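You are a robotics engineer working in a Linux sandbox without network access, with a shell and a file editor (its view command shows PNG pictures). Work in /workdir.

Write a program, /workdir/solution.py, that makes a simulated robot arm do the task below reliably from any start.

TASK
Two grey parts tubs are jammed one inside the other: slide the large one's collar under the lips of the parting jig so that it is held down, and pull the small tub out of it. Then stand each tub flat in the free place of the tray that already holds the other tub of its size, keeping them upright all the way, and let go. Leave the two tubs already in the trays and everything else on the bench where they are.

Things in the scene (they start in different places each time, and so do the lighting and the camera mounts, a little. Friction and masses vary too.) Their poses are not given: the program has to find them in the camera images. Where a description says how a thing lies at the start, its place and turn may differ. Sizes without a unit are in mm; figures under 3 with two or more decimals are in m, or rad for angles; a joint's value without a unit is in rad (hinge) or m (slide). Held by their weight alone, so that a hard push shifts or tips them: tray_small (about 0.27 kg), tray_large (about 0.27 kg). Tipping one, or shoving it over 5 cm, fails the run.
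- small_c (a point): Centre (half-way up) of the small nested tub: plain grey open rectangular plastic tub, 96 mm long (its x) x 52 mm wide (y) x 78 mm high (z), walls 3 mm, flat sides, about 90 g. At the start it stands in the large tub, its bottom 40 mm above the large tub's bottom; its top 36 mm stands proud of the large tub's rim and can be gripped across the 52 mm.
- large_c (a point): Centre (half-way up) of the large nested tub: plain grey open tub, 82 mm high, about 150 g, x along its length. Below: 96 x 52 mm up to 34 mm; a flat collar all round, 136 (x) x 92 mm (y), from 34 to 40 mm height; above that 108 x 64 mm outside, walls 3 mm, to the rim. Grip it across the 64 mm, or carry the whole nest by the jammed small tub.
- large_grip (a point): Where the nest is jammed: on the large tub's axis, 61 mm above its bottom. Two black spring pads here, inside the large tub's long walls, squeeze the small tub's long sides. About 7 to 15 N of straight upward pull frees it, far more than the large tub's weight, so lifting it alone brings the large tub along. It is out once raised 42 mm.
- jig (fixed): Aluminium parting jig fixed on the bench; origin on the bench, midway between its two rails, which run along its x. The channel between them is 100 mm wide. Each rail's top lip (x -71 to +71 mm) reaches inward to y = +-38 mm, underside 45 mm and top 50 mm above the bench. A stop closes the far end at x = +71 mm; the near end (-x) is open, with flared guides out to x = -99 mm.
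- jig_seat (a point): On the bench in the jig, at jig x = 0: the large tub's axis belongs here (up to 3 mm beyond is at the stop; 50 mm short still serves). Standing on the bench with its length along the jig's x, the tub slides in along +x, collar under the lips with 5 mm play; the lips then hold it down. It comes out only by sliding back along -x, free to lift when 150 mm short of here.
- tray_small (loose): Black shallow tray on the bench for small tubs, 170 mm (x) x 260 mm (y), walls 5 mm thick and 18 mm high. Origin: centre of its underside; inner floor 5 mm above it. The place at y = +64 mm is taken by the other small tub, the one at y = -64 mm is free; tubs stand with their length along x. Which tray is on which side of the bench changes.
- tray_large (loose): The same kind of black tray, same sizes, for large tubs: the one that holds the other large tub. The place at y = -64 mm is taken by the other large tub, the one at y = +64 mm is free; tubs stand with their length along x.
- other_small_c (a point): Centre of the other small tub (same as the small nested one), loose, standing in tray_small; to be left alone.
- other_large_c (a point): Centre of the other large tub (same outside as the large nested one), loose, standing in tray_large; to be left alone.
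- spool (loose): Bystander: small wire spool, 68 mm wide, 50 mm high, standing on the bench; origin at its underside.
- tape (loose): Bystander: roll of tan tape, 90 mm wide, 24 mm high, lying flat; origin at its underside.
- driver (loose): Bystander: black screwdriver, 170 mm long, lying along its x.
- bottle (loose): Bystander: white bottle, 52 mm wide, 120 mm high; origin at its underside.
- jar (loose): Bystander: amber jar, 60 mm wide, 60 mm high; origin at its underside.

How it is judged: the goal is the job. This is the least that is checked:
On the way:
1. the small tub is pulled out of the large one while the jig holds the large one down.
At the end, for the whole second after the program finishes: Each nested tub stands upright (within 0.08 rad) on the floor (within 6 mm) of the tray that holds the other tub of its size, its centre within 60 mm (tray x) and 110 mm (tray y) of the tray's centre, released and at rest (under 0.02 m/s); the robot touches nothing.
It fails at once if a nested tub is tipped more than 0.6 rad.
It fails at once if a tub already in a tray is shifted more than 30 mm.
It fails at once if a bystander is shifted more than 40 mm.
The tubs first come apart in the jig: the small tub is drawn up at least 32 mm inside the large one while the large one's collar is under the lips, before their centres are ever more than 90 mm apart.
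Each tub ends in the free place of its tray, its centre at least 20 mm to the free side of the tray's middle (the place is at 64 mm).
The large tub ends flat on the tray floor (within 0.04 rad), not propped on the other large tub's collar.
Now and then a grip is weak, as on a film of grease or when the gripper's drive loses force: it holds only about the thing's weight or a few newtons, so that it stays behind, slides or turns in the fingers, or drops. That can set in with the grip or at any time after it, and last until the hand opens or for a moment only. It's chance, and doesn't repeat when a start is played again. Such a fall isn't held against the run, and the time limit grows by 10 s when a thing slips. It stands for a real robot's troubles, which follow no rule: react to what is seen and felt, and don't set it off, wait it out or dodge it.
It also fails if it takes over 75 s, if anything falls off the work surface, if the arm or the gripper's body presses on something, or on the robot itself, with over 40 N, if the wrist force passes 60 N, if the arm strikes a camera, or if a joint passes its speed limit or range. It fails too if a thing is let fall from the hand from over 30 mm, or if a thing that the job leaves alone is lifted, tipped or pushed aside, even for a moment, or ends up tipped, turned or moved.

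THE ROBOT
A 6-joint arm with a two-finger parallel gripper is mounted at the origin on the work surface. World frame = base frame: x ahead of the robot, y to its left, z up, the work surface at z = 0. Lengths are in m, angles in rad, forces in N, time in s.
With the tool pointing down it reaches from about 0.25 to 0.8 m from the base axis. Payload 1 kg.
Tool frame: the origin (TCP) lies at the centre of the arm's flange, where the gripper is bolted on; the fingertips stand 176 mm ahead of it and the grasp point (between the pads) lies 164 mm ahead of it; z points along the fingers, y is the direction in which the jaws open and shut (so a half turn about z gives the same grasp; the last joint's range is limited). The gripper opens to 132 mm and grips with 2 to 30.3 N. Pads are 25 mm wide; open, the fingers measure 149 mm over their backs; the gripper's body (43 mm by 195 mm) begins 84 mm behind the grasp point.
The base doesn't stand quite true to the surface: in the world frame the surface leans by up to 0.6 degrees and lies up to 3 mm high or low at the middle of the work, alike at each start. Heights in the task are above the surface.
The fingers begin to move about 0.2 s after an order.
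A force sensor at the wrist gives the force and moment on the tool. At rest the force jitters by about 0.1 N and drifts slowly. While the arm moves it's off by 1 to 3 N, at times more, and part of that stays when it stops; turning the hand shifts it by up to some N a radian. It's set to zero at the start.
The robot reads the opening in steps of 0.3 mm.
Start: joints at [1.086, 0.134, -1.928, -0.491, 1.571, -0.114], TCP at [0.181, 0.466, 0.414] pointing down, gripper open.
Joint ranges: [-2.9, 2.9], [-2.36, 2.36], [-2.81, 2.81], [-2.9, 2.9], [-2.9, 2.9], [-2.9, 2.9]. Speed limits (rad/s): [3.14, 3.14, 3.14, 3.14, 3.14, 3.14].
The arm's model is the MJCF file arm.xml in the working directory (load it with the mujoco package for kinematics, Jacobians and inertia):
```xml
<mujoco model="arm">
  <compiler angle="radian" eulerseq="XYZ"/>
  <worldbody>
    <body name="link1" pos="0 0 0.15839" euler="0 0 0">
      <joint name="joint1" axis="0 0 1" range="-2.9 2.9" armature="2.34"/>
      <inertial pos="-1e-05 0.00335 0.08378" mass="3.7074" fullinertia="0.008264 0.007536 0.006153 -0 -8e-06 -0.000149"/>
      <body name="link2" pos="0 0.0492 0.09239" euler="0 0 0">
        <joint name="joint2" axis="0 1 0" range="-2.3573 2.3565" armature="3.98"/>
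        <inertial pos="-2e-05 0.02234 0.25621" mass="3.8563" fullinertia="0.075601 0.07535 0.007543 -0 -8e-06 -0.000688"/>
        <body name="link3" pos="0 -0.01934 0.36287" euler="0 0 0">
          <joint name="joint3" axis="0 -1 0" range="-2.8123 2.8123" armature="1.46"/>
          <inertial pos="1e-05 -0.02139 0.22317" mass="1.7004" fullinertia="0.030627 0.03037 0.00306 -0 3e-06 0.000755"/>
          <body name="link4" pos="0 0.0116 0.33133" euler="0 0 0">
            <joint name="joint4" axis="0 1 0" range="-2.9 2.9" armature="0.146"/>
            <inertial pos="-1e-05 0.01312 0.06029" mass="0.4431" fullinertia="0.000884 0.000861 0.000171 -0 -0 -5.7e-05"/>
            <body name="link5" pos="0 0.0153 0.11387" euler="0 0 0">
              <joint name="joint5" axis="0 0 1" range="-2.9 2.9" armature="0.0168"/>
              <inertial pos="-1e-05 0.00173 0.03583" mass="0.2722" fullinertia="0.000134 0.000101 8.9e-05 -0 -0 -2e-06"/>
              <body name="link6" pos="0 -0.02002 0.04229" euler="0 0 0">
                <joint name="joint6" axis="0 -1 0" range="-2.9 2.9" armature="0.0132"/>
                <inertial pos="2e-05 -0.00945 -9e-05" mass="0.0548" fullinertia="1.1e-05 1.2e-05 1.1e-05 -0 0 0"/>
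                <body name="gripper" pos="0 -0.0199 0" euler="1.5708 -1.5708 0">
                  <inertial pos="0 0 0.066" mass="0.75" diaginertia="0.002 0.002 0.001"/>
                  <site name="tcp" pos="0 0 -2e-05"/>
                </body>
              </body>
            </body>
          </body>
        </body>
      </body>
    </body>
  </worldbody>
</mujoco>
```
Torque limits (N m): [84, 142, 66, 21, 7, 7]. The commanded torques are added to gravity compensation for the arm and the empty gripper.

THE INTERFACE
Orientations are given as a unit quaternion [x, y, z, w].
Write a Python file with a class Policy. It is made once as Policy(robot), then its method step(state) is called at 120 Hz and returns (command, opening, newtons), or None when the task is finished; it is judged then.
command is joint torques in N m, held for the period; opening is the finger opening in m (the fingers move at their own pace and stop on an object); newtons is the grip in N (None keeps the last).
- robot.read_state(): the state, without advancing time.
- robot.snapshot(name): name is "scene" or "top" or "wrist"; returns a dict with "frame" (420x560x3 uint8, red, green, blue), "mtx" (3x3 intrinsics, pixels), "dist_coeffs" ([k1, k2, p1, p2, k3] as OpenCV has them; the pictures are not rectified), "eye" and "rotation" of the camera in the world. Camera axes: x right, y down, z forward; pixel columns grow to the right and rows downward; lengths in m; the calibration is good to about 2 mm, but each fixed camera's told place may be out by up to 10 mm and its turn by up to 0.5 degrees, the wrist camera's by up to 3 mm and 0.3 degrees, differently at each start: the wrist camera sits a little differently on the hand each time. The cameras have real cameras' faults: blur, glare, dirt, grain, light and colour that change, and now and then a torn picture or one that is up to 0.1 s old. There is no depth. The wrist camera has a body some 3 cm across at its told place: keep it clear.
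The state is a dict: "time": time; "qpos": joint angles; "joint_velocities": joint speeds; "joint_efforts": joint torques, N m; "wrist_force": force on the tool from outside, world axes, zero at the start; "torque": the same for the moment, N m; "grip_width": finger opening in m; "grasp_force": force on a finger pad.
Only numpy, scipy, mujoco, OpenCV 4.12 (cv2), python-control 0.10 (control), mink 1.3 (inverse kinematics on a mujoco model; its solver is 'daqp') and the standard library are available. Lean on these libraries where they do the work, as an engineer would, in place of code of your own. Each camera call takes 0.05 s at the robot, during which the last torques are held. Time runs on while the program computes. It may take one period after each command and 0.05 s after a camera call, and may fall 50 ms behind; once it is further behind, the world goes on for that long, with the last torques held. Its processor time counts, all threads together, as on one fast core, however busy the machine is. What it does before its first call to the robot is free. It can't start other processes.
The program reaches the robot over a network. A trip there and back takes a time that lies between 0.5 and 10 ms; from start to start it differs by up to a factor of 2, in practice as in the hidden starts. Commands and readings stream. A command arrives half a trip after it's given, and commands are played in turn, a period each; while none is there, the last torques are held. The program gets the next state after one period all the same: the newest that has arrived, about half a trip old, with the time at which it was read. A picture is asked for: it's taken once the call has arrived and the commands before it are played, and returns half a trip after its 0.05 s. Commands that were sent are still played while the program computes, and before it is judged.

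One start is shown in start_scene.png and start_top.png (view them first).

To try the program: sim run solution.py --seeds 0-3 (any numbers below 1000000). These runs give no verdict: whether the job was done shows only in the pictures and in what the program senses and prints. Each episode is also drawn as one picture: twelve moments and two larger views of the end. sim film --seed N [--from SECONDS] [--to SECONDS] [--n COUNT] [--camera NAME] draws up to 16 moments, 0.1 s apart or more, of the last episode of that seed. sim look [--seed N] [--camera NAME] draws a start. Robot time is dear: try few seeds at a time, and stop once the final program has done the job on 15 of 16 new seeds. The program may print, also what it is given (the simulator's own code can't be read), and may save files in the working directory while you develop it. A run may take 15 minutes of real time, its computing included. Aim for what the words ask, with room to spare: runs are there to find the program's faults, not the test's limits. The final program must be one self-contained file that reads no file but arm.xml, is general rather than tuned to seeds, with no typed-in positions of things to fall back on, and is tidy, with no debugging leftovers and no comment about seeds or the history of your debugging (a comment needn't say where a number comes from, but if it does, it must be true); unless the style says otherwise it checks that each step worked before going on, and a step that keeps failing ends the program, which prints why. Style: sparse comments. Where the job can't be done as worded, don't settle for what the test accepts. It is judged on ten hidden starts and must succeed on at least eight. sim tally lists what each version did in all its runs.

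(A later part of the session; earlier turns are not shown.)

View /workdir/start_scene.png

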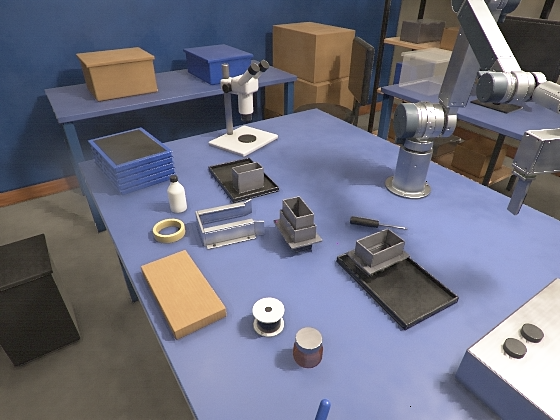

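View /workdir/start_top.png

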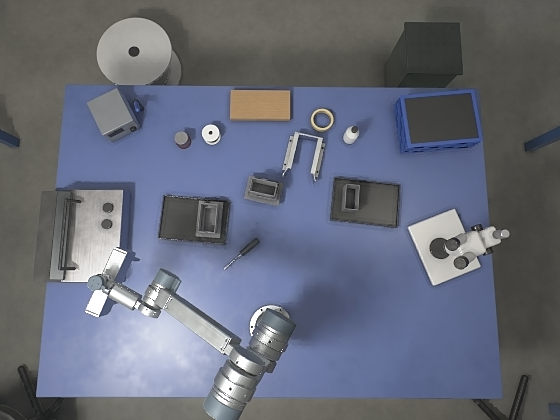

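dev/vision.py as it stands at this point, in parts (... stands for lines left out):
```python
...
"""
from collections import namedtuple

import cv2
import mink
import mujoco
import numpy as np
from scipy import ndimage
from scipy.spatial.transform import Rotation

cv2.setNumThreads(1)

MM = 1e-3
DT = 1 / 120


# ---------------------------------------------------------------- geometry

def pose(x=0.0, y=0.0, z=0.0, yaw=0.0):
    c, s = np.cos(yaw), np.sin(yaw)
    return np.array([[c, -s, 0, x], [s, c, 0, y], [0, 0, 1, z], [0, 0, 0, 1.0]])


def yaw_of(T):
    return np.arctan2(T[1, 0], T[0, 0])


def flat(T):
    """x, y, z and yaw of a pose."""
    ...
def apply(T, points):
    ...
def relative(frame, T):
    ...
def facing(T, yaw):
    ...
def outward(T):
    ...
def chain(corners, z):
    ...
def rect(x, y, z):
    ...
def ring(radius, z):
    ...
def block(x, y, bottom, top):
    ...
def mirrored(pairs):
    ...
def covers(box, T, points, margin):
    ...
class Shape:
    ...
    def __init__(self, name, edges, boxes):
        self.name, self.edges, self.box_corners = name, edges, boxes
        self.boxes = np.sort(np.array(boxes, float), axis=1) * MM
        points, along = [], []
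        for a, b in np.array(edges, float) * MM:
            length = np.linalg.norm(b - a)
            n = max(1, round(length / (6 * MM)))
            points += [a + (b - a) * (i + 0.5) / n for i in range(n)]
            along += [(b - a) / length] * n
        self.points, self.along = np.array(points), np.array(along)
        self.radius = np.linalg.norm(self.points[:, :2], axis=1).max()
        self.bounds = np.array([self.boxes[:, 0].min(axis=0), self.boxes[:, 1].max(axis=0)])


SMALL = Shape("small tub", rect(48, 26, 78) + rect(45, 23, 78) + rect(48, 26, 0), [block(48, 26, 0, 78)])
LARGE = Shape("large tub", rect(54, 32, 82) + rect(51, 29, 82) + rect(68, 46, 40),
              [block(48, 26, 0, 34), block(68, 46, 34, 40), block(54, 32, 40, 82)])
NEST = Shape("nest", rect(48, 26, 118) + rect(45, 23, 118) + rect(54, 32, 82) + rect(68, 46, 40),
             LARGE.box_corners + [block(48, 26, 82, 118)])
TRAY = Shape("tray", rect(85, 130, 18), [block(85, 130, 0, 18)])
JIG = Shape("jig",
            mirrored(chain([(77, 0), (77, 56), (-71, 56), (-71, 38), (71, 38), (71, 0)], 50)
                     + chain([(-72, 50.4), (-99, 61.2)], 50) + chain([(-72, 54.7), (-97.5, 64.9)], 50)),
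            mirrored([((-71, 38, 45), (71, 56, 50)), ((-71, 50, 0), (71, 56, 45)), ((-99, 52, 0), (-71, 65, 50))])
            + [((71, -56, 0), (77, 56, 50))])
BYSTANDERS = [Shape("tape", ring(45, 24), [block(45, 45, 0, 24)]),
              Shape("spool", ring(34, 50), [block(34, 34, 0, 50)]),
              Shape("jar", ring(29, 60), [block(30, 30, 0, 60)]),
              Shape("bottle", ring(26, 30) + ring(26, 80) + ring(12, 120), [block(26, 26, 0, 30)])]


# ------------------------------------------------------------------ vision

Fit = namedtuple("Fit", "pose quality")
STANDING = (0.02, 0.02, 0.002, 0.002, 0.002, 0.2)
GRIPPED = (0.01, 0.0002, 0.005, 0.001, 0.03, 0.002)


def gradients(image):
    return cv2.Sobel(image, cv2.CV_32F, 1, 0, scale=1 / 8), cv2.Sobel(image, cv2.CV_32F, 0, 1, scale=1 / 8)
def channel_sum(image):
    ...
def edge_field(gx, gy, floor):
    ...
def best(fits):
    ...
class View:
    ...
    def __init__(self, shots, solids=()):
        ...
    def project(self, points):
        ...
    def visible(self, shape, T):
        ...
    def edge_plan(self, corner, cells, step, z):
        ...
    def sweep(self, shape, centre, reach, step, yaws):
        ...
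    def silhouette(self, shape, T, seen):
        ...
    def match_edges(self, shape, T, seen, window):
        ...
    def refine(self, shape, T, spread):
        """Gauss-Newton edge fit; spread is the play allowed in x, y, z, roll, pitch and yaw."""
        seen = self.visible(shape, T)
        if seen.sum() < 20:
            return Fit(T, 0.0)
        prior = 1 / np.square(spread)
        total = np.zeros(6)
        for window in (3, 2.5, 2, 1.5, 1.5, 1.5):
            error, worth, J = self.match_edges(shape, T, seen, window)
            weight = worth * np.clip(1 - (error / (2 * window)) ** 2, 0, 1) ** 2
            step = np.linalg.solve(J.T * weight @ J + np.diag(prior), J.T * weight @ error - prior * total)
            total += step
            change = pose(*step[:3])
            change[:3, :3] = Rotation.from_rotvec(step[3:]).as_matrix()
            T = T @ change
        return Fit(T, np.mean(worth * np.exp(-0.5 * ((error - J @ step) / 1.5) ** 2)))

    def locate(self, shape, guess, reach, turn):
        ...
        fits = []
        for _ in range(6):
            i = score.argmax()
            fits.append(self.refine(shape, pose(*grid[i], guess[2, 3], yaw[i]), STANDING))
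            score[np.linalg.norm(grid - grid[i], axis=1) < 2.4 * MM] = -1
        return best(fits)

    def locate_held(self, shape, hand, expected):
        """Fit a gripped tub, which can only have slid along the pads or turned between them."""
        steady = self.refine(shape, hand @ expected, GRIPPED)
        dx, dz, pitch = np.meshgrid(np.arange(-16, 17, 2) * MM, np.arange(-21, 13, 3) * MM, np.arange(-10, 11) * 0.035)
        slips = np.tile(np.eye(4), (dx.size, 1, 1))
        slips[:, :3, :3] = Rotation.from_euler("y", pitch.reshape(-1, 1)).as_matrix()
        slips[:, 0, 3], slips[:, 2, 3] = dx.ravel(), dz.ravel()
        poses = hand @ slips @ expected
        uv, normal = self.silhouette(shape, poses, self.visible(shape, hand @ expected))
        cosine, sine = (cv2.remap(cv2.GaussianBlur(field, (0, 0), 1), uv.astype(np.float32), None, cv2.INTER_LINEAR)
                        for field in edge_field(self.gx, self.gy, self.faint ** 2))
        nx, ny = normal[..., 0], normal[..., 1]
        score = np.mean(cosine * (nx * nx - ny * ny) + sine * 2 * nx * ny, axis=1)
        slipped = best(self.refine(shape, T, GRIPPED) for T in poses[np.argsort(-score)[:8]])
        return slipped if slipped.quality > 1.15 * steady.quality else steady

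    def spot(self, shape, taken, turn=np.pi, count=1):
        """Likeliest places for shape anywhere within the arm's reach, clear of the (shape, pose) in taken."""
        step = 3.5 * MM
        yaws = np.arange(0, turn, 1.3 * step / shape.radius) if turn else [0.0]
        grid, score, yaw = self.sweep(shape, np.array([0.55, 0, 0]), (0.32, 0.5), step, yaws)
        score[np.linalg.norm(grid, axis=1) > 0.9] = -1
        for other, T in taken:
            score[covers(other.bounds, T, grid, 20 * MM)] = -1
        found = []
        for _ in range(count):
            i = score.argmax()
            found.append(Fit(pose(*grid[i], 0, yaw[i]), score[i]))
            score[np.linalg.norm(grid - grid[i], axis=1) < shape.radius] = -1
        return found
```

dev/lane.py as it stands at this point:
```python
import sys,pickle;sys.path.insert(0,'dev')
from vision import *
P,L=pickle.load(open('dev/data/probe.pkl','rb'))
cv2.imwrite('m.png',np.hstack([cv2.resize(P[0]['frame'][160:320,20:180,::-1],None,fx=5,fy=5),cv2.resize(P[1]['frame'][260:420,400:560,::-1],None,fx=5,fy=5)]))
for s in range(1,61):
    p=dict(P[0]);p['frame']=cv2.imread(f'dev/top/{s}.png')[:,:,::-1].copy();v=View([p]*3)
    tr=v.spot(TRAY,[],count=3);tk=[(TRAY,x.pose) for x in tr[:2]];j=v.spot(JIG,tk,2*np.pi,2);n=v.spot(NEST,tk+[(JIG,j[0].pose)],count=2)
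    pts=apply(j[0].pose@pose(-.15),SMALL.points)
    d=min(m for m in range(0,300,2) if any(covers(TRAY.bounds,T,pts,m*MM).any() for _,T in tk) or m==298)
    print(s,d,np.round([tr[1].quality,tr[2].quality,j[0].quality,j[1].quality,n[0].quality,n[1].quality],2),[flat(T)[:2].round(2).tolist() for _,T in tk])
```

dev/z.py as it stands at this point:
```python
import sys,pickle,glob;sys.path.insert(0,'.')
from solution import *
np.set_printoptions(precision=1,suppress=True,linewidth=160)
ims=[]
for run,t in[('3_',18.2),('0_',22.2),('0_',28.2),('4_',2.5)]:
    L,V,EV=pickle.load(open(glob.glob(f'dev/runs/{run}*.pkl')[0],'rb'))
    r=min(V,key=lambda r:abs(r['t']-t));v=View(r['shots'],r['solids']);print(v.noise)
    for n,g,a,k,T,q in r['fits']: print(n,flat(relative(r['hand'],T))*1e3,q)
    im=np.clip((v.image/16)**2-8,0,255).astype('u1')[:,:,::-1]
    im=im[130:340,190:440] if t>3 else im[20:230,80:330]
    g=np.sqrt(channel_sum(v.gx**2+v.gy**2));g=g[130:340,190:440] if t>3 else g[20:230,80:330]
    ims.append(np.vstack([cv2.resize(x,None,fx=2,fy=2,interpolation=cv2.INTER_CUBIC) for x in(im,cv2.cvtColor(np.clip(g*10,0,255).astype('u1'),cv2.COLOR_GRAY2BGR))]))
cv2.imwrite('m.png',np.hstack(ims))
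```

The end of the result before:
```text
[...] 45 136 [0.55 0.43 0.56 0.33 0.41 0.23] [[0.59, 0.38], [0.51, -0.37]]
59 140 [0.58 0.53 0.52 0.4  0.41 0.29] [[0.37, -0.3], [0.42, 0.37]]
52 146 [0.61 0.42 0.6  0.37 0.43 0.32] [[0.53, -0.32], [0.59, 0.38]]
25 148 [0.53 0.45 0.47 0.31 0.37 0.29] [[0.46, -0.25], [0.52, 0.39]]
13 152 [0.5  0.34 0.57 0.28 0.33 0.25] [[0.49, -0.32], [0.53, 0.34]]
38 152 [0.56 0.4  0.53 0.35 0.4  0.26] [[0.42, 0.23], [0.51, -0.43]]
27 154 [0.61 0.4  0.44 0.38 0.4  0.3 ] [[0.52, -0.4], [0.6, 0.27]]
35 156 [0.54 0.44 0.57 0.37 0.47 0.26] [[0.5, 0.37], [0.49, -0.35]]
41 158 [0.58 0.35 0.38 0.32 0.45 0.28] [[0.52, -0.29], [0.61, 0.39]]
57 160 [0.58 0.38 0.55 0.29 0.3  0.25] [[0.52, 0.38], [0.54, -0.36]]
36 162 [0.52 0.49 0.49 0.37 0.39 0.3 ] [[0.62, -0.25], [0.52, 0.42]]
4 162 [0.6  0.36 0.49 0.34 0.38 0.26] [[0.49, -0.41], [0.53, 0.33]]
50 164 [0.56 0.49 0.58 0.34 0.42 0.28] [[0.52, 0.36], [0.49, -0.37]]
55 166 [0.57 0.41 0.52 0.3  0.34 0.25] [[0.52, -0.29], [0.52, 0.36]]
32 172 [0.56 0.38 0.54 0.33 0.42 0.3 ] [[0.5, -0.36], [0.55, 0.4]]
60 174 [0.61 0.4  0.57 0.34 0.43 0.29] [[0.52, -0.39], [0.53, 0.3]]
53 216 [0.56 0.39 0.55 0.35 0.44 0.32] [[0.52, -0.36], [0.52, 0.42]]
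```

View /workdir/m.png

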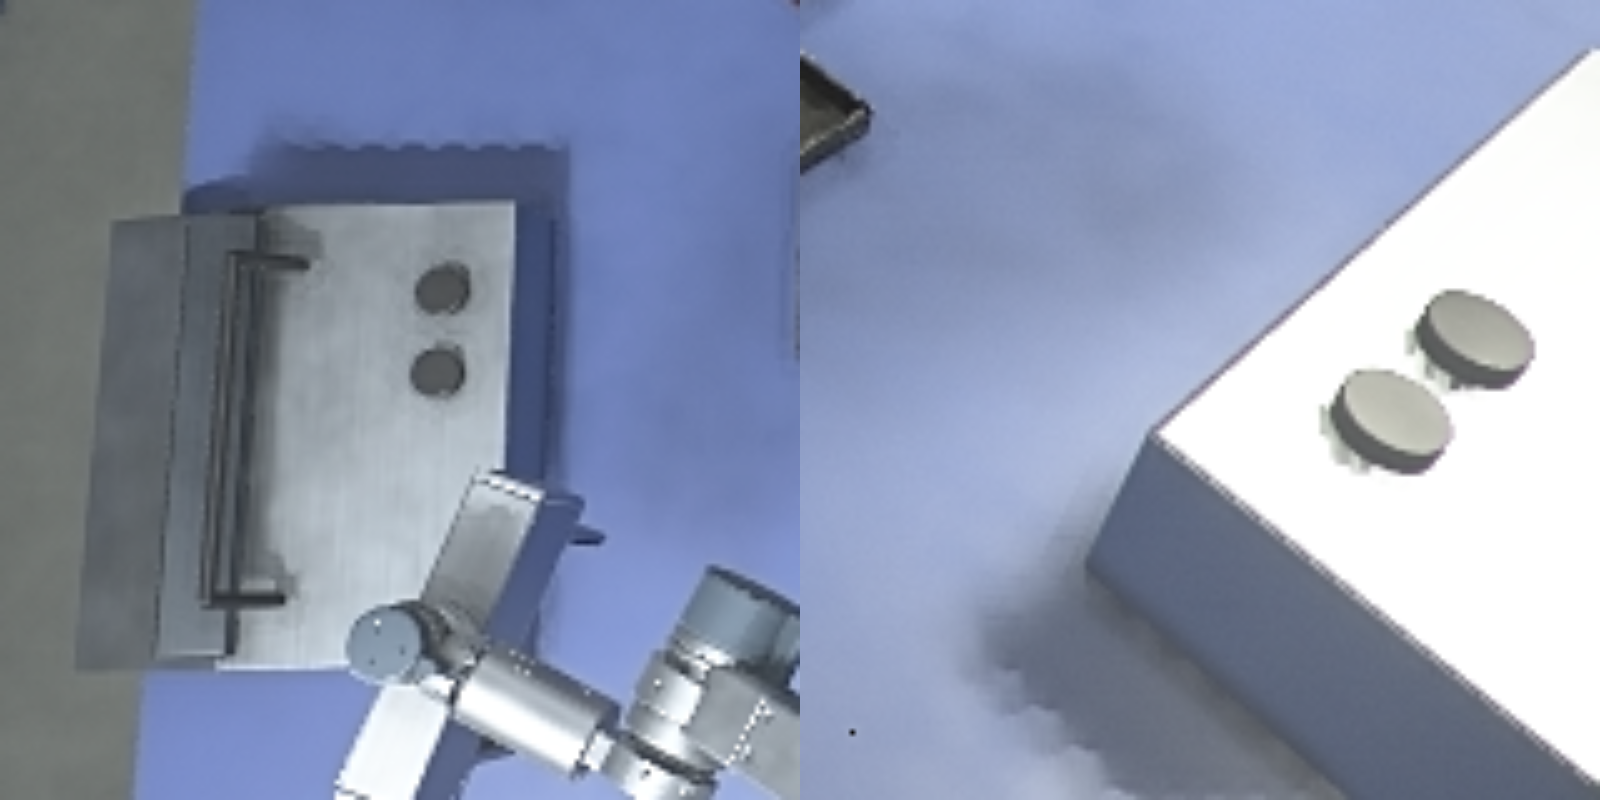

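```bash
cd /workdir; for s in $(seq 61 240); do f=$(sim look --seed $s --camera top | sed 's/picture: //'); mv $f dev/top/$s.png; done
python - <<'E'
s=open('dev/vision.py').read()
s=s.replace('''JIG = Shape(''','''TRAY_FROM_AFAR = Shape("tray", rect(85, 130, 18) + rect(80, 125, 18), TRAY.box_corners)
JIG = Shape(''')
s=s.replace('''BYSTANDERS = [''','''DRIVER = Shape("screwdriver", mirrored(chain([(-85, 0), (-85, 12), (0, 12), (0, 4), (85, 4)], 24)),
               [((-85, -13, 0), (0, 13, 24)), ((0, -4, 0), (85, 4, 24))])
BYSTANDERS = [''')
s=s.replace("def spot(self, shape, taken, turn=np.pi, count=1):","def spot(self, shape, taken, turn=np.pi, count=1, reach=0.8):").replace("axis=1) > 0.9]","axis=1) > reach]").replace("np.array([0.55, 0, 0]), (0.32, 0.5)","np.array([0.53, 0, 0]), (0.34, 0.5)")
open('dev/vision.py','w').write(s)
E
cat > dev/lane.py <<'E'
import sys,pickle;sys.path.insert(0,'dev')
from vision import *
from multiprocessing import Pool
P,L=pickle.load(open('dev/data/probe.pkl','rb'))
def f(s):
    p=dict(P[0]);im=cv2.imread(f'dev/top/{s}.png');p['frame']=im[:,:,::-1].copy();v=View([p]*3)
    tr=v.spot(TRAY_FROM_AFAR,[],count=3);tk=[(TRAY,x.pose) for x in tr[:2]];j=v.spot(JIG,tk,2*np.pi,2);n=v.spot(NEST,tk+[(JIG,j[0].pose)],count=2)
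    al=tk+[(JIG,j[0].pose),(NEST,n[0].pose)];dr=v.spot(DRIVER,al,2*np.pi,2)
    def clear(obs):
        for x in range(-200,-40,2):
            if not any(covers(b,T,apply(j[0].pose,np.array([[xx*MM,y*MM,0] for y in range(-26,27,4) for xx in(x,x+8,x+20)])),0).any() for b,T in obs): return x
    pts=apply(j[0].pose@pose(-.15),SMALL.points)
    dist=lambda obs:min(m for m in range(0,300,2) if any(covers(b,T,pts,m*MM).any() for b,T in obs) or m==298)
    a=[(TRAY.bounds,T) for _,T in tk];b=[(b,dr[0].pose) for b in DRIVER.boxes]
    im=cv2.resize(im,None,fx=1.3,fy=1.3)
    for sh,T in al+[(DRIVER,dr[0].pose),(SMALL,j[0].pose@pose(-.15))]:
        for u in v.project(apply(T,sh.points[sh.points[:,2]<.06] if sh is SMALL else sh.points[::2])): cv2.circle(im,tuple(int(x) for x in (u+.5)*1.3),0 if sh is not SMALL else 1,(0,0,255) if sh is not SMALL else (0,255,0),-1)
    cv2.putText(im,str(s),(175,150),0,.7,(0,0,255),2)
    return s,dist(a),dist(b),clear(a+b),np.round([tr[1].quality,tr[2].quality,j[0].quality,j[1].quality,n[0].quality,n[1].quality,dr[0].quality,dr[1].quality],2),flat(j[0].pose).round(2),im[130:377,169:559]
R=Pool(4).map(f,range(1,241))
R.sort(key=lambda r:min(r[1:3]))
for r in R[:20]:print(*r[:6])
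ims=[r[6] for r in R[:15]]
print('weak')
R.sort(key=lambda r:min(r[4][0]-r[4][1],r[4][2]-r[4][3],r[4][4]-r[4][5]))
for r in R[:10]:print(*r[:6])
ims+=[r[6] for r in R[:10]]
R.sort(key=lambda r:r[4][6]-r[4][7]);ims+=[r[6] for r in R[:5]]
cv2.imwrite('m.png',np.vstack([np.hstack(ims[i:i+5]) for i in range(0,30,5)]))
E
python dev/lane.py
```

View /workdir/m.png

```text
21 0 210 -182 [0.44 0.25 0.4  0.33 0.37 0.21 0.53 0.47] [ 0.66  0.14  0.   -0.04]
61 0 298 -118 [0.45 0.27 0.57 0.3  0.39 0.25 0.6  0.6 ] [ 0.65 -0.13  0.    0.2 ]
73 0 108 -200 [0.47 0.28 0.53 0.33 0.39 0.28 0.57 0.49] [0.68 0.1  0.   0.2 ]
96 122 0 -130 [0.5  0.27 0.57 0.28 0.4  0.23 0.52 0.49] [ 0.56  0.11  0.   -0.04]
101 0 266 -174 [0.47 0.39 0.61 0.31 0.42 0.28 0.6  0.39] [0.71 0.13 0.   0.  ]
116 94 0 -130 [0.39 0.24 0.54 0.32 0.4  0.25 0.54 0.39] [0.55 0.15 0.   0.16]
130 48 0 -178 [0.51 0.28 0.56 0.3  0.41 0.25 0.55 0.48] [ 0.58  0.14  0.   -0.24]
137 0 270 -146 [0.52 0.24 0.42 0.32 0.4  0.25 0.55 0.45] [0.69 0.13 0.   0.12]
176 124 0 -200 [0.41 0.22 0.58 0.27 0.34 0.26 0.45 0.44] [ 0.53  0.13  0.   -0.  ]
182 0 120 -150 [0.49 0.23 0.61 0.29 0.37 0.2  0.63 0.54] [ 0.59  0.16  0.   -0.04]
205 0 88 -132 [0.47 0.28 0.43 0.29 0.34 0.22 0.52 0.51] [ 0.64  0.13  0.   -0.16]
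223 0 268 -146 [0.41 0.28 0.55 0.23 0.31 0.25 0.47 0.42] [ 0.69 -0.1   0.    0.08]
209 2 288 -200 [0.43 0.27 0.42 0.28 0.39 0.21 0.56 0.44] [ 0.62 -0.17  0.   -0.16]
106 4 236 -200 [0.5  0.24 0.59 0.26 0.4  0.23 0.51 0.38] [ 0.65  0.12  0.   -0.2 ]
229 4 210 -200 [0.49 0.34 0.56 0.34 0.33 0.26 0.46 0.43] [0.66 0.08 0.   0.16]
156 110 6 -200 [0.48 0.26 0.64 0.39 0.42 0.26 0.54 0.5 ] [ 0.55  0.07  0.   -0.24]
161 76 6 -200 [0.49 0.25 0.61 0.28 0.36 0.25 0.54 0.45] [ 0.52  0.11  0.   -0.04]
23 8 30 -200 [0.49 0.23 0.52 0.32 0.4  0.25 0.55 0.43] [ 0.69  0.12  0.   -0.28]
83 8 246 -200 [0.49 0.31 0.56 0.3  0.47 0.29 0.61 0.41] [ 0.69 -0.06  0.    0.24]
95 102 8 -200 [0.45 0.28 0.53 0.34 0.42 0.27 0.51 0.47] [ 0.62  0.15  0.   -0.12]
weak
231 86 240 -200 [0.46 0.25 0.39 0.37 0.41 0.22 0.54 0.46] [ 0.64 -0.08  0.    0.12]
57 154 110 -200 [0.46 0.35 0.55 0.28 0.29 0.26 0.57 0.47] [ 0.68  0.05  0.   -0.08]
168 182 142 -200 [0.49 0.24 0.26 0.18 0.22 0.19 0.47 0.29] [ 0.65 -0.01  0.   -0.28]
87 110 204 -200 [0.36 0.2  0.57 0.2  0.27 0.24 0.39 0.25] [ 0.7  -0.07  0.   -0.24]
181 88 172 -200 [0.44 0.4  0.59 0.35 0.43 0.3  0.52 0.45] [ 0.71  0.04  0.   -0.12]
66 90 140 -200 [0.52 0.26 0.54 0.29 0.28 0.24 0.55 0.53] [ 0.67  0.01  0.   -0.16]
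223 0 268 -146 [0.41 0.28 0.55 0.23 0.31 0.25 0.47 0.42] [ 0.69 -0.1   0.    0.08]
115 118 102 -200 [0.31 0.25 0.51 0.22 0.27 0.21 0.4  0.38] [ 0.57 -0.02  0.   -0.12]
21 0 210 -182 [0.44 0.25 0.4  0.33 0.37 0.21 0.53 0.47] [ 0.66  0.14  0.   -0.04]
11 68 268 -200 [0.5  0.27 0.38 0.31 0.43 0.24 0.46 0.44] [0.6  0.02 0.   0.24]
```

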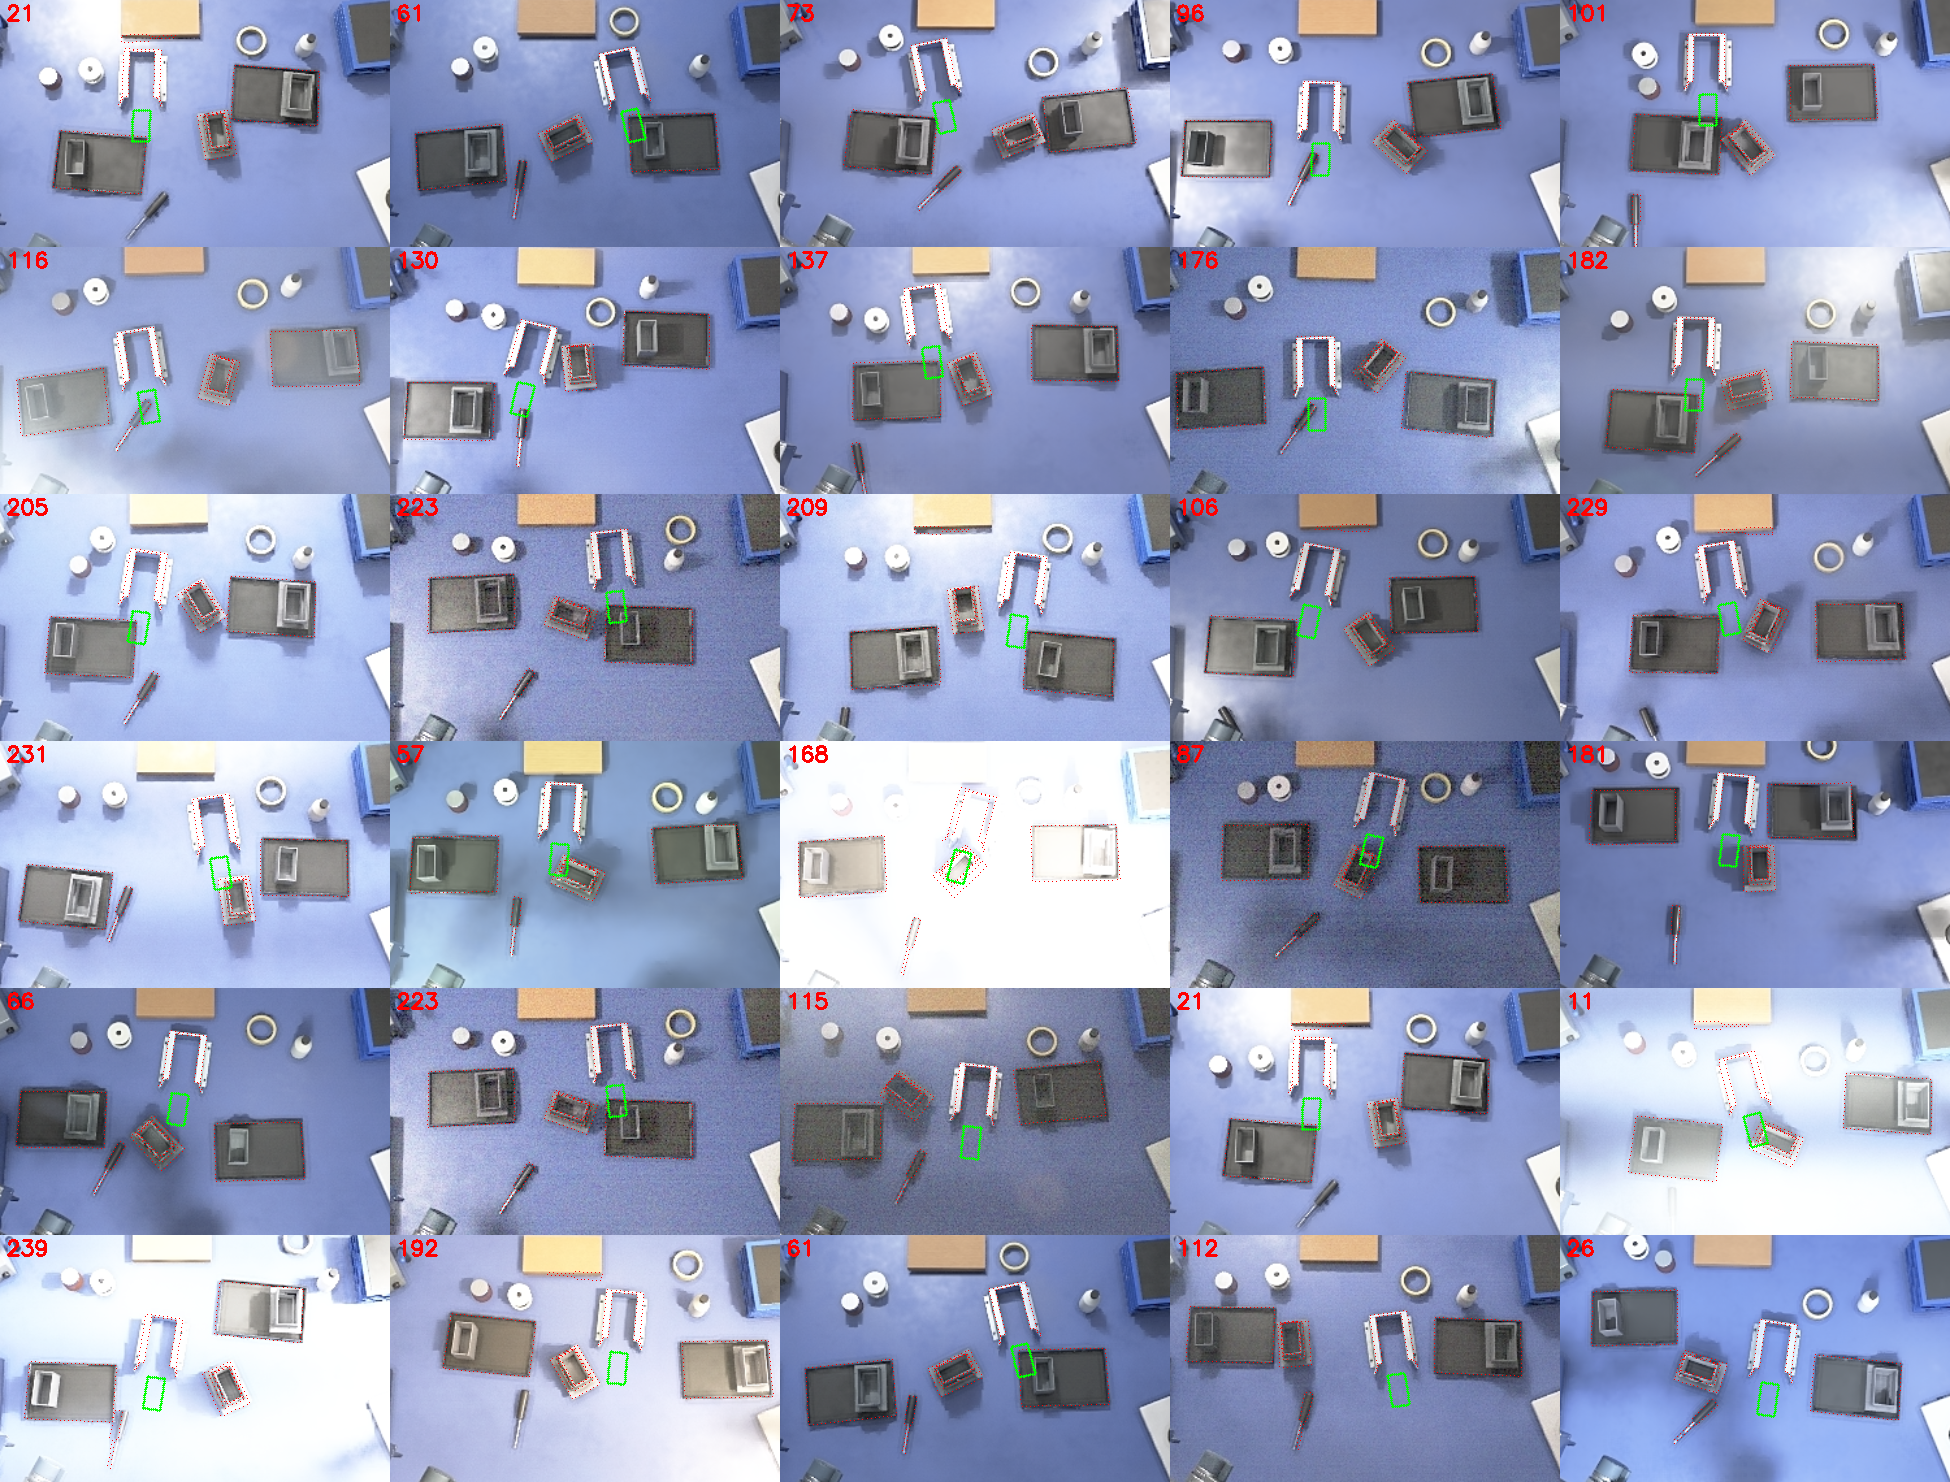

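```bash
cd /workdir; cat > dev/drv.py <<'E'
import sys,pickle,glob;sys.path.insert(0,'dev')
from vision import *
import matplotlib.pyplot as plt
f,a=plt.subplots(3,1,figsize=(14,14))
for ax,(run,t) in zip(a,[('0_',2.6),('4_',7.5),('3_',25.3)]):
    L,V,EV=pickle.load(open(glob.glob(f'dev/runs/{run}*.pkl')[0],'rb'))
    top=View(V[0]['shots']);tk=[(TRAY,x.pose) for x in top.spot(TRAY_FROM_AFAR,[],count=2)];tk+=[(JIG,top.spot(JIG,tk,2*np.pi)[0].pose)];tk+=[(NEST,top.spot(NEST,tk)[0].pose)];g=top.spot(DRIVER,tk,2*np.pi)[0].pose
    r=min(V,key=lambda r:abs(r['t']-t));v=View(r['shots'],r['solids']);F=v.locate(DRIVER,g,.04,.12);print(flat(g),flat(F.pose),F.quality)
    X,Y=np.meshgrid(np.arange(-110,110,.25),np.arange(-35,35,.25));W=apply(F.pose,np.stack([X,Y,X*0+12],-1)*MM);W[...,2]=.012
    ax.imshow(cv2.remap(((v.image/16)**2-8).clip(0,255).astype('u1'),v.project(W).astype('f4'),None,cv2.INTER_CUBIC),origin='lower',extent=[-110,110,-35,35]);ax.set_xticks(range(-110,111,10));ax.grid(alpha=.3,c='r')
plt.tight_layout();plt.savefig('m.png',dpi=80)
E
python dev/drv.py
```

View /workdir/m.png

```text
[ 0.271       0.2765      0.         -3.08927429] [ 2.77724837e-01  2.61520278e-01 -5.41098804e-04 -3.07544838e+00] 0.6831020254315302
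[0.3375     0.175      0.         2.98098362] [ 3.25307124e-01  1.70597910e-01 -1.19824521e-03  2.97687170e+00] 0.6700484655264718
[0.362      0.154      0.         2.82128807] [3.60844644e-01 1.72374948e-01 2.35194283e-03 2.83282671e+00] 0.7082769555492336
```

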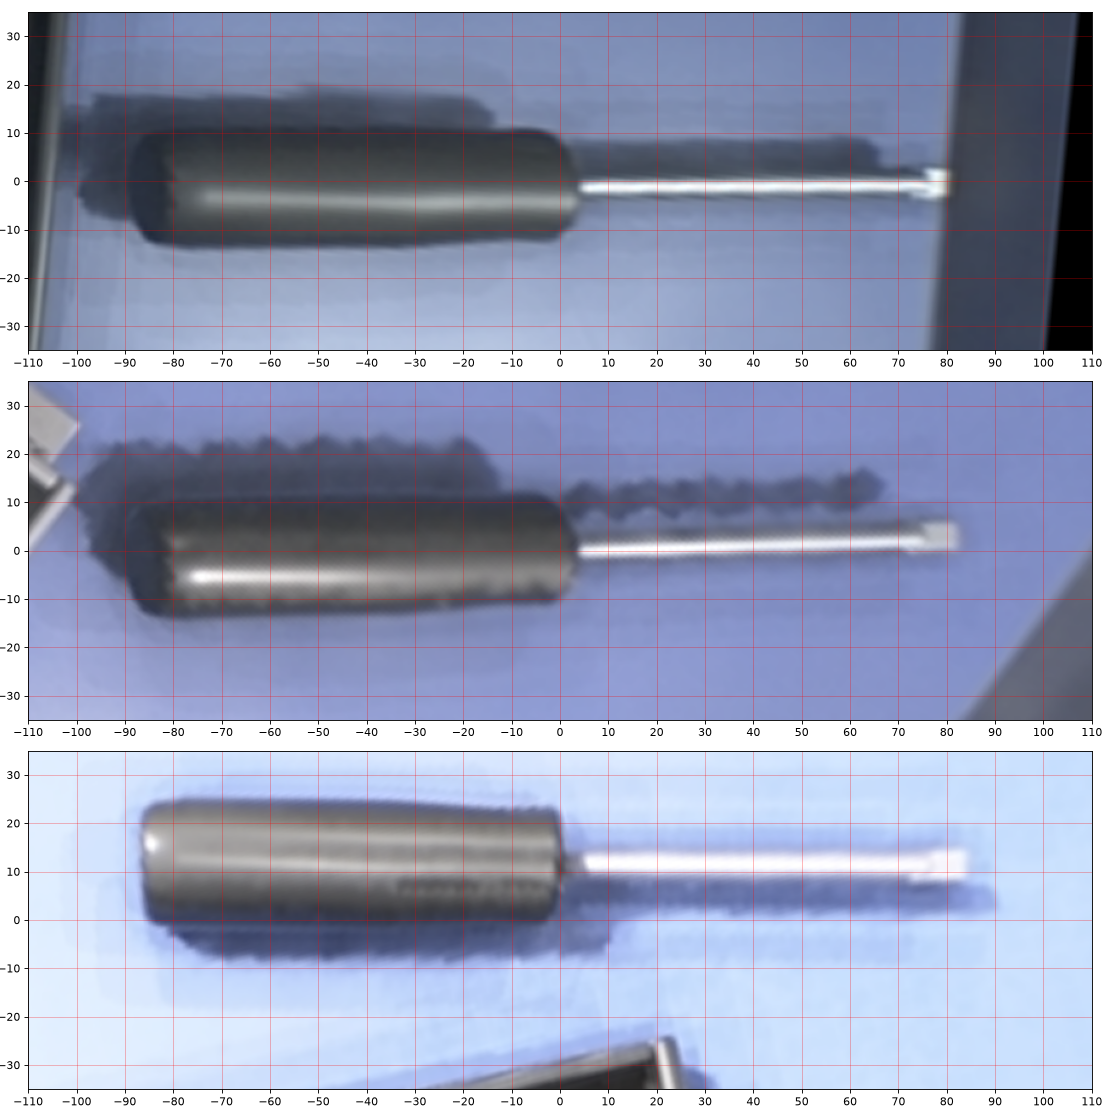

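```bash
cd /workdir; python - <<'E'
s=open('dev/vision.py').read()
a=s.index("JIG = Shape(");b=s.index("BYSTANDERS = [")
s=s[:a]+'''JIG = Shape("jig",
            mirrored(chain([(77, 0), (77, 56), (-71, 56), (-71, 38), (71, 38), (71, 0)], 50)
                     + chain([(-72, 50.4), (-99, 61.2)], 50) + chain([(-72, 54.7), (-97.5, 64.9)], 50)),
            mirrored([((-71, 38, 45), (71, 56, 50)), ((-71, 50, 0), (71, 56, 45))]) + [((71, -56, 0), (77, 56, 50))])
GUIDE = Shape("guide", rect(15, 2, 50), [block(15, 2, 0, 50)])
GUIDE_POSES = [pose(-85.2 * MM, side * 57.8 * MM, 0, -side * 0.38) for side in (-1, 1)]
# The screwdriver is round, so its outline lies at the height of its axis.
DRIVER = Shape("screwdriver",
               mirrored(chain([(-85, 0), (-85, 12.5), (-40, 12.5), (0, 11), (0, 2.5), (85, 2.5)], 13)),
               [((-86, -13, 0), (0, 13, 13)), ((0, -3, 0), (85, 3, 13))])
'''+s[b:]
s=s.replace('''              Shape("bottle", ring(26, 30) + ring(26, 80) + ring(12, 120), [block(26, 26, 0, 30)])]
''','''              Shape("bottle", ring(26, 30) + ring(26, 80) + ring(12, 120), [block(26, 26, 0, 30)])]
# The round bystanders are hard to tell apart from above, so each is kept clear of as if it were this post.
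POST = Shape("bystander", ring(36, 120), [block(36, 36, 0, 120)])
''')
s=s.replace('''def pose(x=0.0, y=0.0, z=0.0, yaw=0.0):''','''def pose(x=0.0, y=0.0, z=0.0, yaw=0.0):''')
s=s.replace('''def yaw_of(T):''','''def turned(rotvec):
    T = np.eye(4)
    T[:3, :3] = Rotation.from_rotvec(rotvec).as_matrix()
    return T


def yaw_of(T):''')
s=s.replace('''            change = pose(*step[:3])
            change[:3, :3] = Rotation.from_rotvec(step[3:]).as_matrix()
            T = T @ change
''','''            T = T @ pose(*step[:3]) @ turned(step[3:])
''')
s=s.replace('''GRIPPED = ''','''LEANING = (0.02, 0.02, 0.005, 0.1, 0.1, 0.2)
GRIPPED = ''')
s=s.replace('''    def locate_held(''','''    def locate_leaning(self, shape, upright):
        """Refit a tub that may have come to rest against something, pivoting about its rim."""
        rim = pose(z=shape.bounds[1, 2])
        leans = [(roll, 0, 0) for roll in (-0.4, -0.27, -0.14, 0.14, 0.27, 0.4)]
        leans += [(0, pitch, 0) for pitch in (-0.25, -0.13, 0.13, 0.25)]
        starts = [upright.pose @ rim @ pose(z=rise) @ turned(lean) @ np.linalg.inv(rim)
                  for lean in leans for rise in (0, 8 * MM)]
        leaning = best(self.refine(shape, self.refine(shape, T, LEANING).pose, LEANING) for T in starts)
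        return leaning if leaning.quality > 1.1 * upright.quality else upright

    def locate_held(''')
s=s.replace('''

# ------------------------------------------------------------------ vision''','''

def slabs(things):
    """The boxes of (shape, pose) pairs as rows of x, y, yaw, half length, half width, bottom, top."""
    return np.array([(*apply(T, box.mean(axis=0))[:2], yaw_of(T), *np.ptp(box, axis=0)[:2] / 2, *box[:, 2] + T[2, 3])
                     for shape, T in things for box in shape.boxes])


def gaps(tub, x, y, yaw, obstacles):
    """Separating-axis gap, seen from above, of each box of a tub at each place to each slab: [..., box, slab]."""
    x, y, yaw = (v[..., None, None] for v in (x, y, yaw))
    ax, ay = tub.boxes[:, 1, :2].T[..., None]
    dx, dy, heading, bx, by = obstacles[:, 0] - x, obstacles[:, 1] - y, *obstacles[:, 2:5].T
    c, s = np.abs(np.cos(heading - yaw)), np.abs(np.sin(heading - yaw))

    def gap(axis, reach):
        return np.abs(dx * np.cos(axis) + dy * np.sin(axis)) - reach

    return np.max([gap(yaw, ax + bx * c + by * s), gap(yaw + np.pi / 2, ay + bx * s + by * c),
                   gap(heading, bx + ax * c + ay * s), gap(heading + np.pi / 2, by + ax * s + ay * c)], axis=0)


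def plan_lane(loose):
    """Poses (x, y, yaw) in the jig's frame by which the large tub gets from open bench into the channel.

    The lane is straight unless one of the loose things (shape, pose in the jig's frame) is near it; then it
    slants in along a guide. Also returns the least clearance, that to loose things counting half.
    """
    fixed = slabs([(JIG, pose())] + [(GUIDE, T) for T in GUIDE_POSES])
    obstacles = np.vstack([fixed, slabs(loose)])
    weight = np.where(np.arange(len(obstacles)) < len(fixed), 1.0, 0.5)
    bottom, top = LARGE.boxes[:, :, 2].T[..., None]
    under_top = bottom < obstacles[:, 6] + 4 * MM
    level_with = under_top & (top > obstacles[:, 5])
    aligned = np.array([[-0.08], [0], [0]])

    def clearance(p):
        p = p.reshape(6, -1)
        path = np.vstack([np.linspace(p[:3], p[3:], 9), np.linspace(p[3:], aligned, 9)])
        gap = weight * gaps(LARGE, path[:, 0], path[:, 1], path[:, 2], obstacles)
        sliding, lowering = gap[..., level_with].min(axis=(0, 2)), gap[0][:, under_top].min(axis=1)
        return np.minimum(np.minimum(sliding, lowering - MM), 3.8 * MM)

    straight = np.array([-0.15, 0, 0, -0.12, 0, 0])
    lane = straight
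    if clearance(straight)[0] < 3.8 * MM:
        bounds = [(-0.175, -0.14), (-0.05, 0.05), (-0.45, 0.45), (-0.14, -0.09), (-0.03, 0.03), (-0.35, 0.35)]
        lane = optimize.differential_evolution(
            lambda p: 1e-3 * np.hypot(p[2], p[5]) - clearance(p), bounds, x0=straight, popsize=10, maxiter=100,
            recombination=0.95, tol=1e-3, polish=False, vectorized=True, updating="deferred", seed=0).x
    return np.vstack([lane.reshape(2, 3), aligned.T]), clearance(lane)[0]


# ------------------------------------------------------------------ vision''')
s=s.replace("from scipy import ndimage","from scipy import ndimage, optimize")
open('dev/vision.py','w').write(s)
E
cat > dev/lane2.py <<'E'
import sys,pickle,time;sys.path.insert(0,'dev')
from vision import *
np.set_printoptions(precision=0,suppress=True,linewidth=160)
P,L=pickle.load(open('dev/data/probe.pkl','rb'))
for s in [1,21,61,73,96,101,116,130,137,176,182,205,223,209,106,229,156,161,23,83,95,30]:
    p=dict(P[0]);im=cv2.imread(f'dev/top/{s}.png');p['frame']=im[:,:,::-1].copy();v=View([p]*3)
    tk=[(TRAY,outward(x.pose)) for x in v.spot(TRAY_FROM_AFAR,[],count=2)];j=v.spot(JIG,tk,2*np.pi)[0].pose;n=v.spot(NEST,tk+[(JIG,j)])[0].pose
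    dr=v.spot(DRIVER,tk+[(JIG,j),(NEST,n)],2*np.pi)[0].pose
    th=tk+[(DRIVER,dr)]+[(SMALL,T@pose(0,y,.005)) for _,T in tk for y in(-.064,.064)]
    t=time.time();lane,c=plan_lane([(a,relative(j,T)) for a,T in th]);print(s,round(c*1e3,1),lane[:2].ravel()*1e3,round(time.time()-t,2))
E
python dev/lane2.py; python dev/drv.py
```

```text
1 3.8 [-150.    0.    0. -120.    0.    0.] 0.0
21 -0.1 [-154.  -35.  450. -118.  -16.  350.] 0.17
61 -7.7 [-173.   32. -158.  -91.   17. -350.] 0.1
73 2.2 [-168.  -12.   13. -135.  -10.  190.] 0.09
96 -2.6 [-175.  -26.  154.  -90.  -10.  278.] 0.12
101 -6.8 [-140.   -8.  -62.  -98.    2.    4.] 0.07
116 -3.9 [-150.  -34.  371.  -90.  -12.  332.] 0.09
130 3.8 [-150.    0.    0. -120.    0.    0.] 0.0
137 -6.1 [-149.  -40.  450.  -96.  -15.  331.] 0.08
176 -6.2 [-172.  -25.   83.  -90.  -14.  263.] 0.11
182 -3.9 [-152.  -39.  450. -101.  -15.  349.] 0.11
205 -2.0 [-170.  -20.   90.  -93.  -10.  266.] 0.09
223 -9.1 [-146.   42. -450.  -90.   15. -286.] 0.11
209 2.9 [-154.    9. -148.  -91.    1.  -37.] 0.15
106 3.8 [-147.   -4.   59. -120.   -1.   12.] 0.11
229 3.1 [-171.   -7.   -2. -134.   -5.   89.] 0.08
156 3.7 [-151.   -4.   36. -135.   -2.   32.] 0.09
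161 3.8 [-174.   -3.   -0. -139.   -0.    0.] 0.08
23 3.8 [-146.   -2.   25. -137.   -0.    6.] 0.07
83 3.8 [-146.   -0.    0. -139.   -0.   -0.] 0.06
95 0.8 [-154.   31. -447.  -90.   -3.   -0.] 0.16
30 3.8 [-148.   -0.   -0. -121.    0.   -0.] 0.06
[ 0.271       0.2765      0.         -3.03757262] [ 2.73782719e-01  2.62266901e-01 -5.82437273e-04 -3.07063492e+00] 0.7839828771115053
[0.3375     0.175      0.         3.03278563] [ 3.20800570e-01  1.71394209e-01 -1.53872363e-03  3.00331087e+00] 0.7628292284179672
[0.3655     0.154      0.         2.81995857] [3.58484800e-01 1.62060529e-01 1.46184929e-03 2.82625199e+00] 0.8234952844405867
```

```bash
cd /workdir; cat > dev/drv2.py <<'E'
import sys,pickle;sys.path.insert(0,'dev')
from vision import *
from multiprocessing import Pool
P,L=pickle.load(open('dev/data/probe.pkl','rb'))
def f(s):
    p=dict(P[0]);im=cv2.imread(f'dev/top/{s}.png');p['frame']=im[:,:,::-1].copy();v=View([p]*3)
    tk=[(TRAY,outward(x.pose)) for x in v.spot(TRAY_FROM_AFAR,[],count=2)];j=v.spot(JIG,tk,2*np.pi)[0].pose;n=v.spot(NEST,tk+[(JIG,j)])[0].pose
    d=v.spot(DRIVER,tk+[(JIG,j),(NEST,n)],2*np.pi,2)
    return s,flat(d[0].pose),d[0].quality,d[1].quality
R=Pool(4).map(f,range(1,241))
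bad=[r for r in R if np.cos(r[1][3])>0 or r[1][0]>.45 or r[1][1]<0]
print(len(bad))
for r in bad+[R[129],R[175]]:print(r[0],r[1].round(2),round(r[2],2),round(r[3],2))
E
python dev/drv2.py
```

```text
79
2 [ 0.3   0.23  0.   -0.06] 0.43 0.43
5 [0.3  0.28 0.   0.11] 0.54 0.44
7 [ 0.78 -0.    0.    1.65] 0.5 0.48
8 [ 0.8   0.03  0.   -1.55] 0.48 0.47
21 [ 0.78  0.12  0.   -1.6 ] 0.55 0.48
29 [ 0.79  0.01  0.   -1.6 ] 0.53 0.51
30 [ 0.66  0.15  0.   -0.06] 0.52 0.47
37 [0.78 0.01 0.   1.6 ] 0.48 0.47
40 [ 0.79  0.08  0.   -1.49] 0.51 0.49
42 [0.8  0.04 0.   1.6 ] 0.5 0.5
44 [0.79 0.03 0.   1.6 ] 0.51 0.46
52 [0.79 0.04 0.   1.44] 0.49 0.47
59 [ 0.79  0.06  0.   -1.71] 0.51 0.51
63 [0.8  0.04 0.   1.65] 0.54 0.48
64 [0.8  0.08 0.   1.54] 0.54 0.47
72 [ 0.33  0.23  0.   -0.32] 0.49 0.48
77 [ 0.8   0.02  0.   -1.55] 0.5 0.49
78 [ 0.32  0.16  0.   -0.  ] 0.52 0.49
86 [0.78 0.09 0.   1.44] 0.43 0.37
89 [0.79 0.04 0.   1.54] 0.5 0.46
93 [0.79 0.03 0.   1.6 ] 0.57 0.49
105 [0.8 0.  0.  1.6] 0.58 0.57
106 [0.79 0.02 0.   1.6 ] 0.49 0.43
108 [ 0.79  0.08  0.   -1.55] 0.6 0.55
111 [ 0.79  0.07  0.   -1.55] 0.5 0.47
112 [0.79 0.01 0.   1.6 ] 0.48 0.47
117 [ 0.78  0.09  0.   -1.6 ] 0.5 0.44
121 [ 0.76  0.1   0.   -1.65] 0.48 0.47
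127 [0.78 0.03 0.   1.6 ] 0.6 0.57
129 [ 0.78  0.08  0.   -1.55] 0.49 0.48
130 [ 0.78  0.06  0.   -1.55] 0.52 0.45
132 [ 0.78  0.09  0.   -1.55] 0.53 0.47
133 [ 0.78  0.07  0.   -1.49] 0.49 0.49
134 [0.8  0.03 0.   1.54] 0.46 0.36
135 [0.78 0.04 0.   1.6 ] 0.5 0.47
138 [ 0.79  0.03  0.   -1.6 ] 0.51 0.49
140 [0.8  0.04 0.   1.65] 0.53 0.5
141 [0.78 0.   0.   1.54] 0.52 0.49
146 [ 0.78  0.1   0.   -1.71] 0.53 0.51
151 [ 0.8   0.02  0.   -1.55] 0.5 0.47
154 [ 0.79  0.06  0.   -1.55] 0.47 0.45
155 [ 0.79  0.08  0.   -1.55] 0.5 0.47
159 [ 0.78  0.09  0.   -1.49] 0.46 0.45
162 [0.8  0.01 0.   1.33] 0.39 0.38
165 [0.8  0.02 0.   1.6 ] 0.45 0.45
166 [ 0.79  0.1   0.   -1.55] 0.59 0.5
169 [ 0.79  0.09  0.   -1.6 ] 0.49 0.48
172 [0.8  0.05 0.   1.54] 0.49 0.48
174 [ 0.78  0.08  0.   -1.6 ] 0.51 0.49
177 [ 0.8   0.01  0.   -1.55] 0.52 0.52
178 [0.79 0.04 0.   1.54] 0.49 0.48
179 [ 0.79  0.06  0.   -1.55] 0.52 0.47
180 [0.79 0.1  0.   1.54] 0.54 0.5
181 [ 0.31  0.22  0.   -0.11] 0.52 0.47
183 [ 0.79  0.11  0.   -1.49] 0.51 0.47
184 [0.79 0.04 0.   1.65] 0.43 0.39
194 [ 0.79  0.08  0.   -1.49] 0.48 0.47
195 [ 0.8   0.03  0.   -1.55] 0.51 0.48
200 [0.8  0.04 0.   1.6 ] 0.47 0.42
202 [0.79 0.06 0.   1.44] 0.39 0.37
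203 [ 0.48 -0.    0.    3.09] 0.52 0.48
204 [ 0.78  0.11  0.   -1.49] 0.54 0.52
209 [0.79 0.01 0.   1.54] 0.54 0.42
212 [0.79 0.03 0.   1.49] 0.47 0.47
213 [0.8  0.03 0.   1.44] 0.52 0.48
214 [ 0.79 -0.    0.    1.54] 0.51 0.48
215 [0.78 0.1  0.   1.54] 0.54 0.5
219 [ 0.79  0.09  0.   -1.6 ] 0.52 0.5
220 [0.61 0.12 0.   2.98] 0.47 0.47
221 [0.24 0.19 0.   0.  ] 0.51 0.49
222 [ 0.79 -0.    0.    1.44] 0.51 0.47
224 [0.79 0.04 0.   1.65] 0.58 0.53
225 [0.79 0.02 0.   1.6 ] 0.56 0.51
228 [ 0.68  0.12  0.   -3.04] 0.55 0.49
229 [0.79 0.   0.   1.54] 0.5 0.43
230 [0.8  0.08 0.   1.54] 0.48 0.48
235 [ 0.78  0.08  0.   -1.55] 0.49 0.48
238 [ 0.56 -0.19  0.   -0.16] 0.49 0.45
239 [ 0.27  0.22  0.   -0.22] 0.45 0.42
130 [ 0.78  0.06  0.   -1.55] 0.52 0.45
176 [0.34 0.19 0.   2.5 ] 0.44 0.42
```

```bash
cd /workdir; python - <<'E'
s=open('dev/vision.py').read()
s=s.replace('''BYSTANDERS = [''','''DRIVER_FROM_AFAR = Shape("screwdriver", mirrored(chain([(-85, 0), (-85, 12), (0, 12), (0, 4), (85, 4)], 13)),
                         DRIVER.box_corners)
BYSTANDERS = [''',1)
open('dev/vision.py','w').write(s)
E
sed -i 's/v.spot(DRIVER,tk+\[(JIG,j),(NEST,n)\],2\*np.pi,2)/v.spot(DRIVER_FROM_AFAR,tk+[(JIG,j),(NEST,n)],2*np.pi,2,0.72)/' dev/drv2.py; python dev/drv2.py
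sed -i 's/v.spot(DRIVER,tk+\[(JIG,j),(NEST,n)\],2\*np.pi)/v.spot(DRIVER_FROM_AFAR,tk+[(JIG,j),(NEST,n)],2*np.pi,1,.72)/' dev/lane2.py
sed -i 's/popsize=10, maxiter=100,/popsize=15, maxiter=150, strategy="rand1bin",/; s/recombination=0.95, tol=1e-3/mutation=(0.4, 0.7), recombination=0.95, tol=1e-3/' dev/vision.py; python dev/lane2.py
```

```text
14
30 [ 0.66  0.15  0.   -0.06] 0.49 0.48
38 [ 0.21  0.27  0.   -0.16] 0.49 0.41
42 [0.62 0.2  0.   3.14] 0.52 0.51
63 [ 0.29  0.24  0.   -0.37] 0.46 0.44
86 [ 0.63 -0.23  0.   -0.06] 0.35 0.32
95 [ 0.35  0.21  0.   -0.64] 0.53 0.47
109 [ 0.61  0.02  0.   -0.  ] 0.46 0.45
142 [0.48 0.2  0.   3.03] 0.45 0.42
159 [ 0.61 -0.    0.   -3.09] 0.42 0.42
209 [ 0.28  0.36  0.   -0.11] 0.32 0.32
214 [ 0.34  0.16  0.   -0.37] 0.52 0.44
228 [ 0.68  0.12  0.   -3.04] 0.53 0.52
229 [ 0.68  0.    0.   -2.93] 0.43 0.41
239 [ 0.27  0.21  0.   -0.27] 0.43 0.39
130 [0.31 0.18 0.   3.03] 0.51 0.35
176 [0.34 0.19 0.   2.5 ] 0.45 0.32
1 3.8 [-150.    0.    0. -120.    0.    0.] 0.0
21 -0.1 [-154.  -35.  449. -118.  -16.  350.] 0.4
61 -7.7 [-169.   32. -188.  -91.   17. -350.] 0.28
73 2.4 [-160.  -15.  252.  -91.   -2.   54.] 0.41
96 -2.6 [-174.  -26.  156.  -90.  -10.  279.] 0.38
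101 -6.8 [-140.   -8.  -62. -126.    0.   15.] 0.19
116 -6.9 [-175.  -39.  241.  -90.  -15.  349.] 0.28
130 1.8 [-155.   26. -448. -105.    6. -118.] 0.38
137 -6.1 [-152.  -41.  450.  -94.  -14.  335.] 0.27
176 -8.4 [-167.  -14.   -0.  -90.  -16.  207.] 0.15
182 -4.0 [-150.  -38.  450.  -93.  -12.  329.] 0.41
205 -2.0 [-173.  -21.  118.  -90.   -9.  212.] 0.36
223 -9.1 [-144.   41. -449.  -92.   17. -316.] 0.26
209 2.9 [-156.    9. -154.  -98.    2.  -51.] 0.39
106 3.8 [-149.   -4.   63. -121.   -1.   13.] 0.24
229 3.1 [-174.   -5.  -17. -134.   -5.   89.] 0.23
156 3.7 [-174.   -4.    6. -135.   -2.   30.] 0.3
161 3.8 [-173.   -3.    0. -134.    0.    0.] 0.2
23 3.8 [-145.   -2.   29. -120.    0.   -4.] 0.18
83 3.8 [-146.    0.    0. -127.   -0.   -0.] 0.15
95 3.8 [-151.   12. -172. -132.   -0.    4.] 0.22
30 3.8 [-146.   -0.    0. -127.   -0.    0.] 0.17
```

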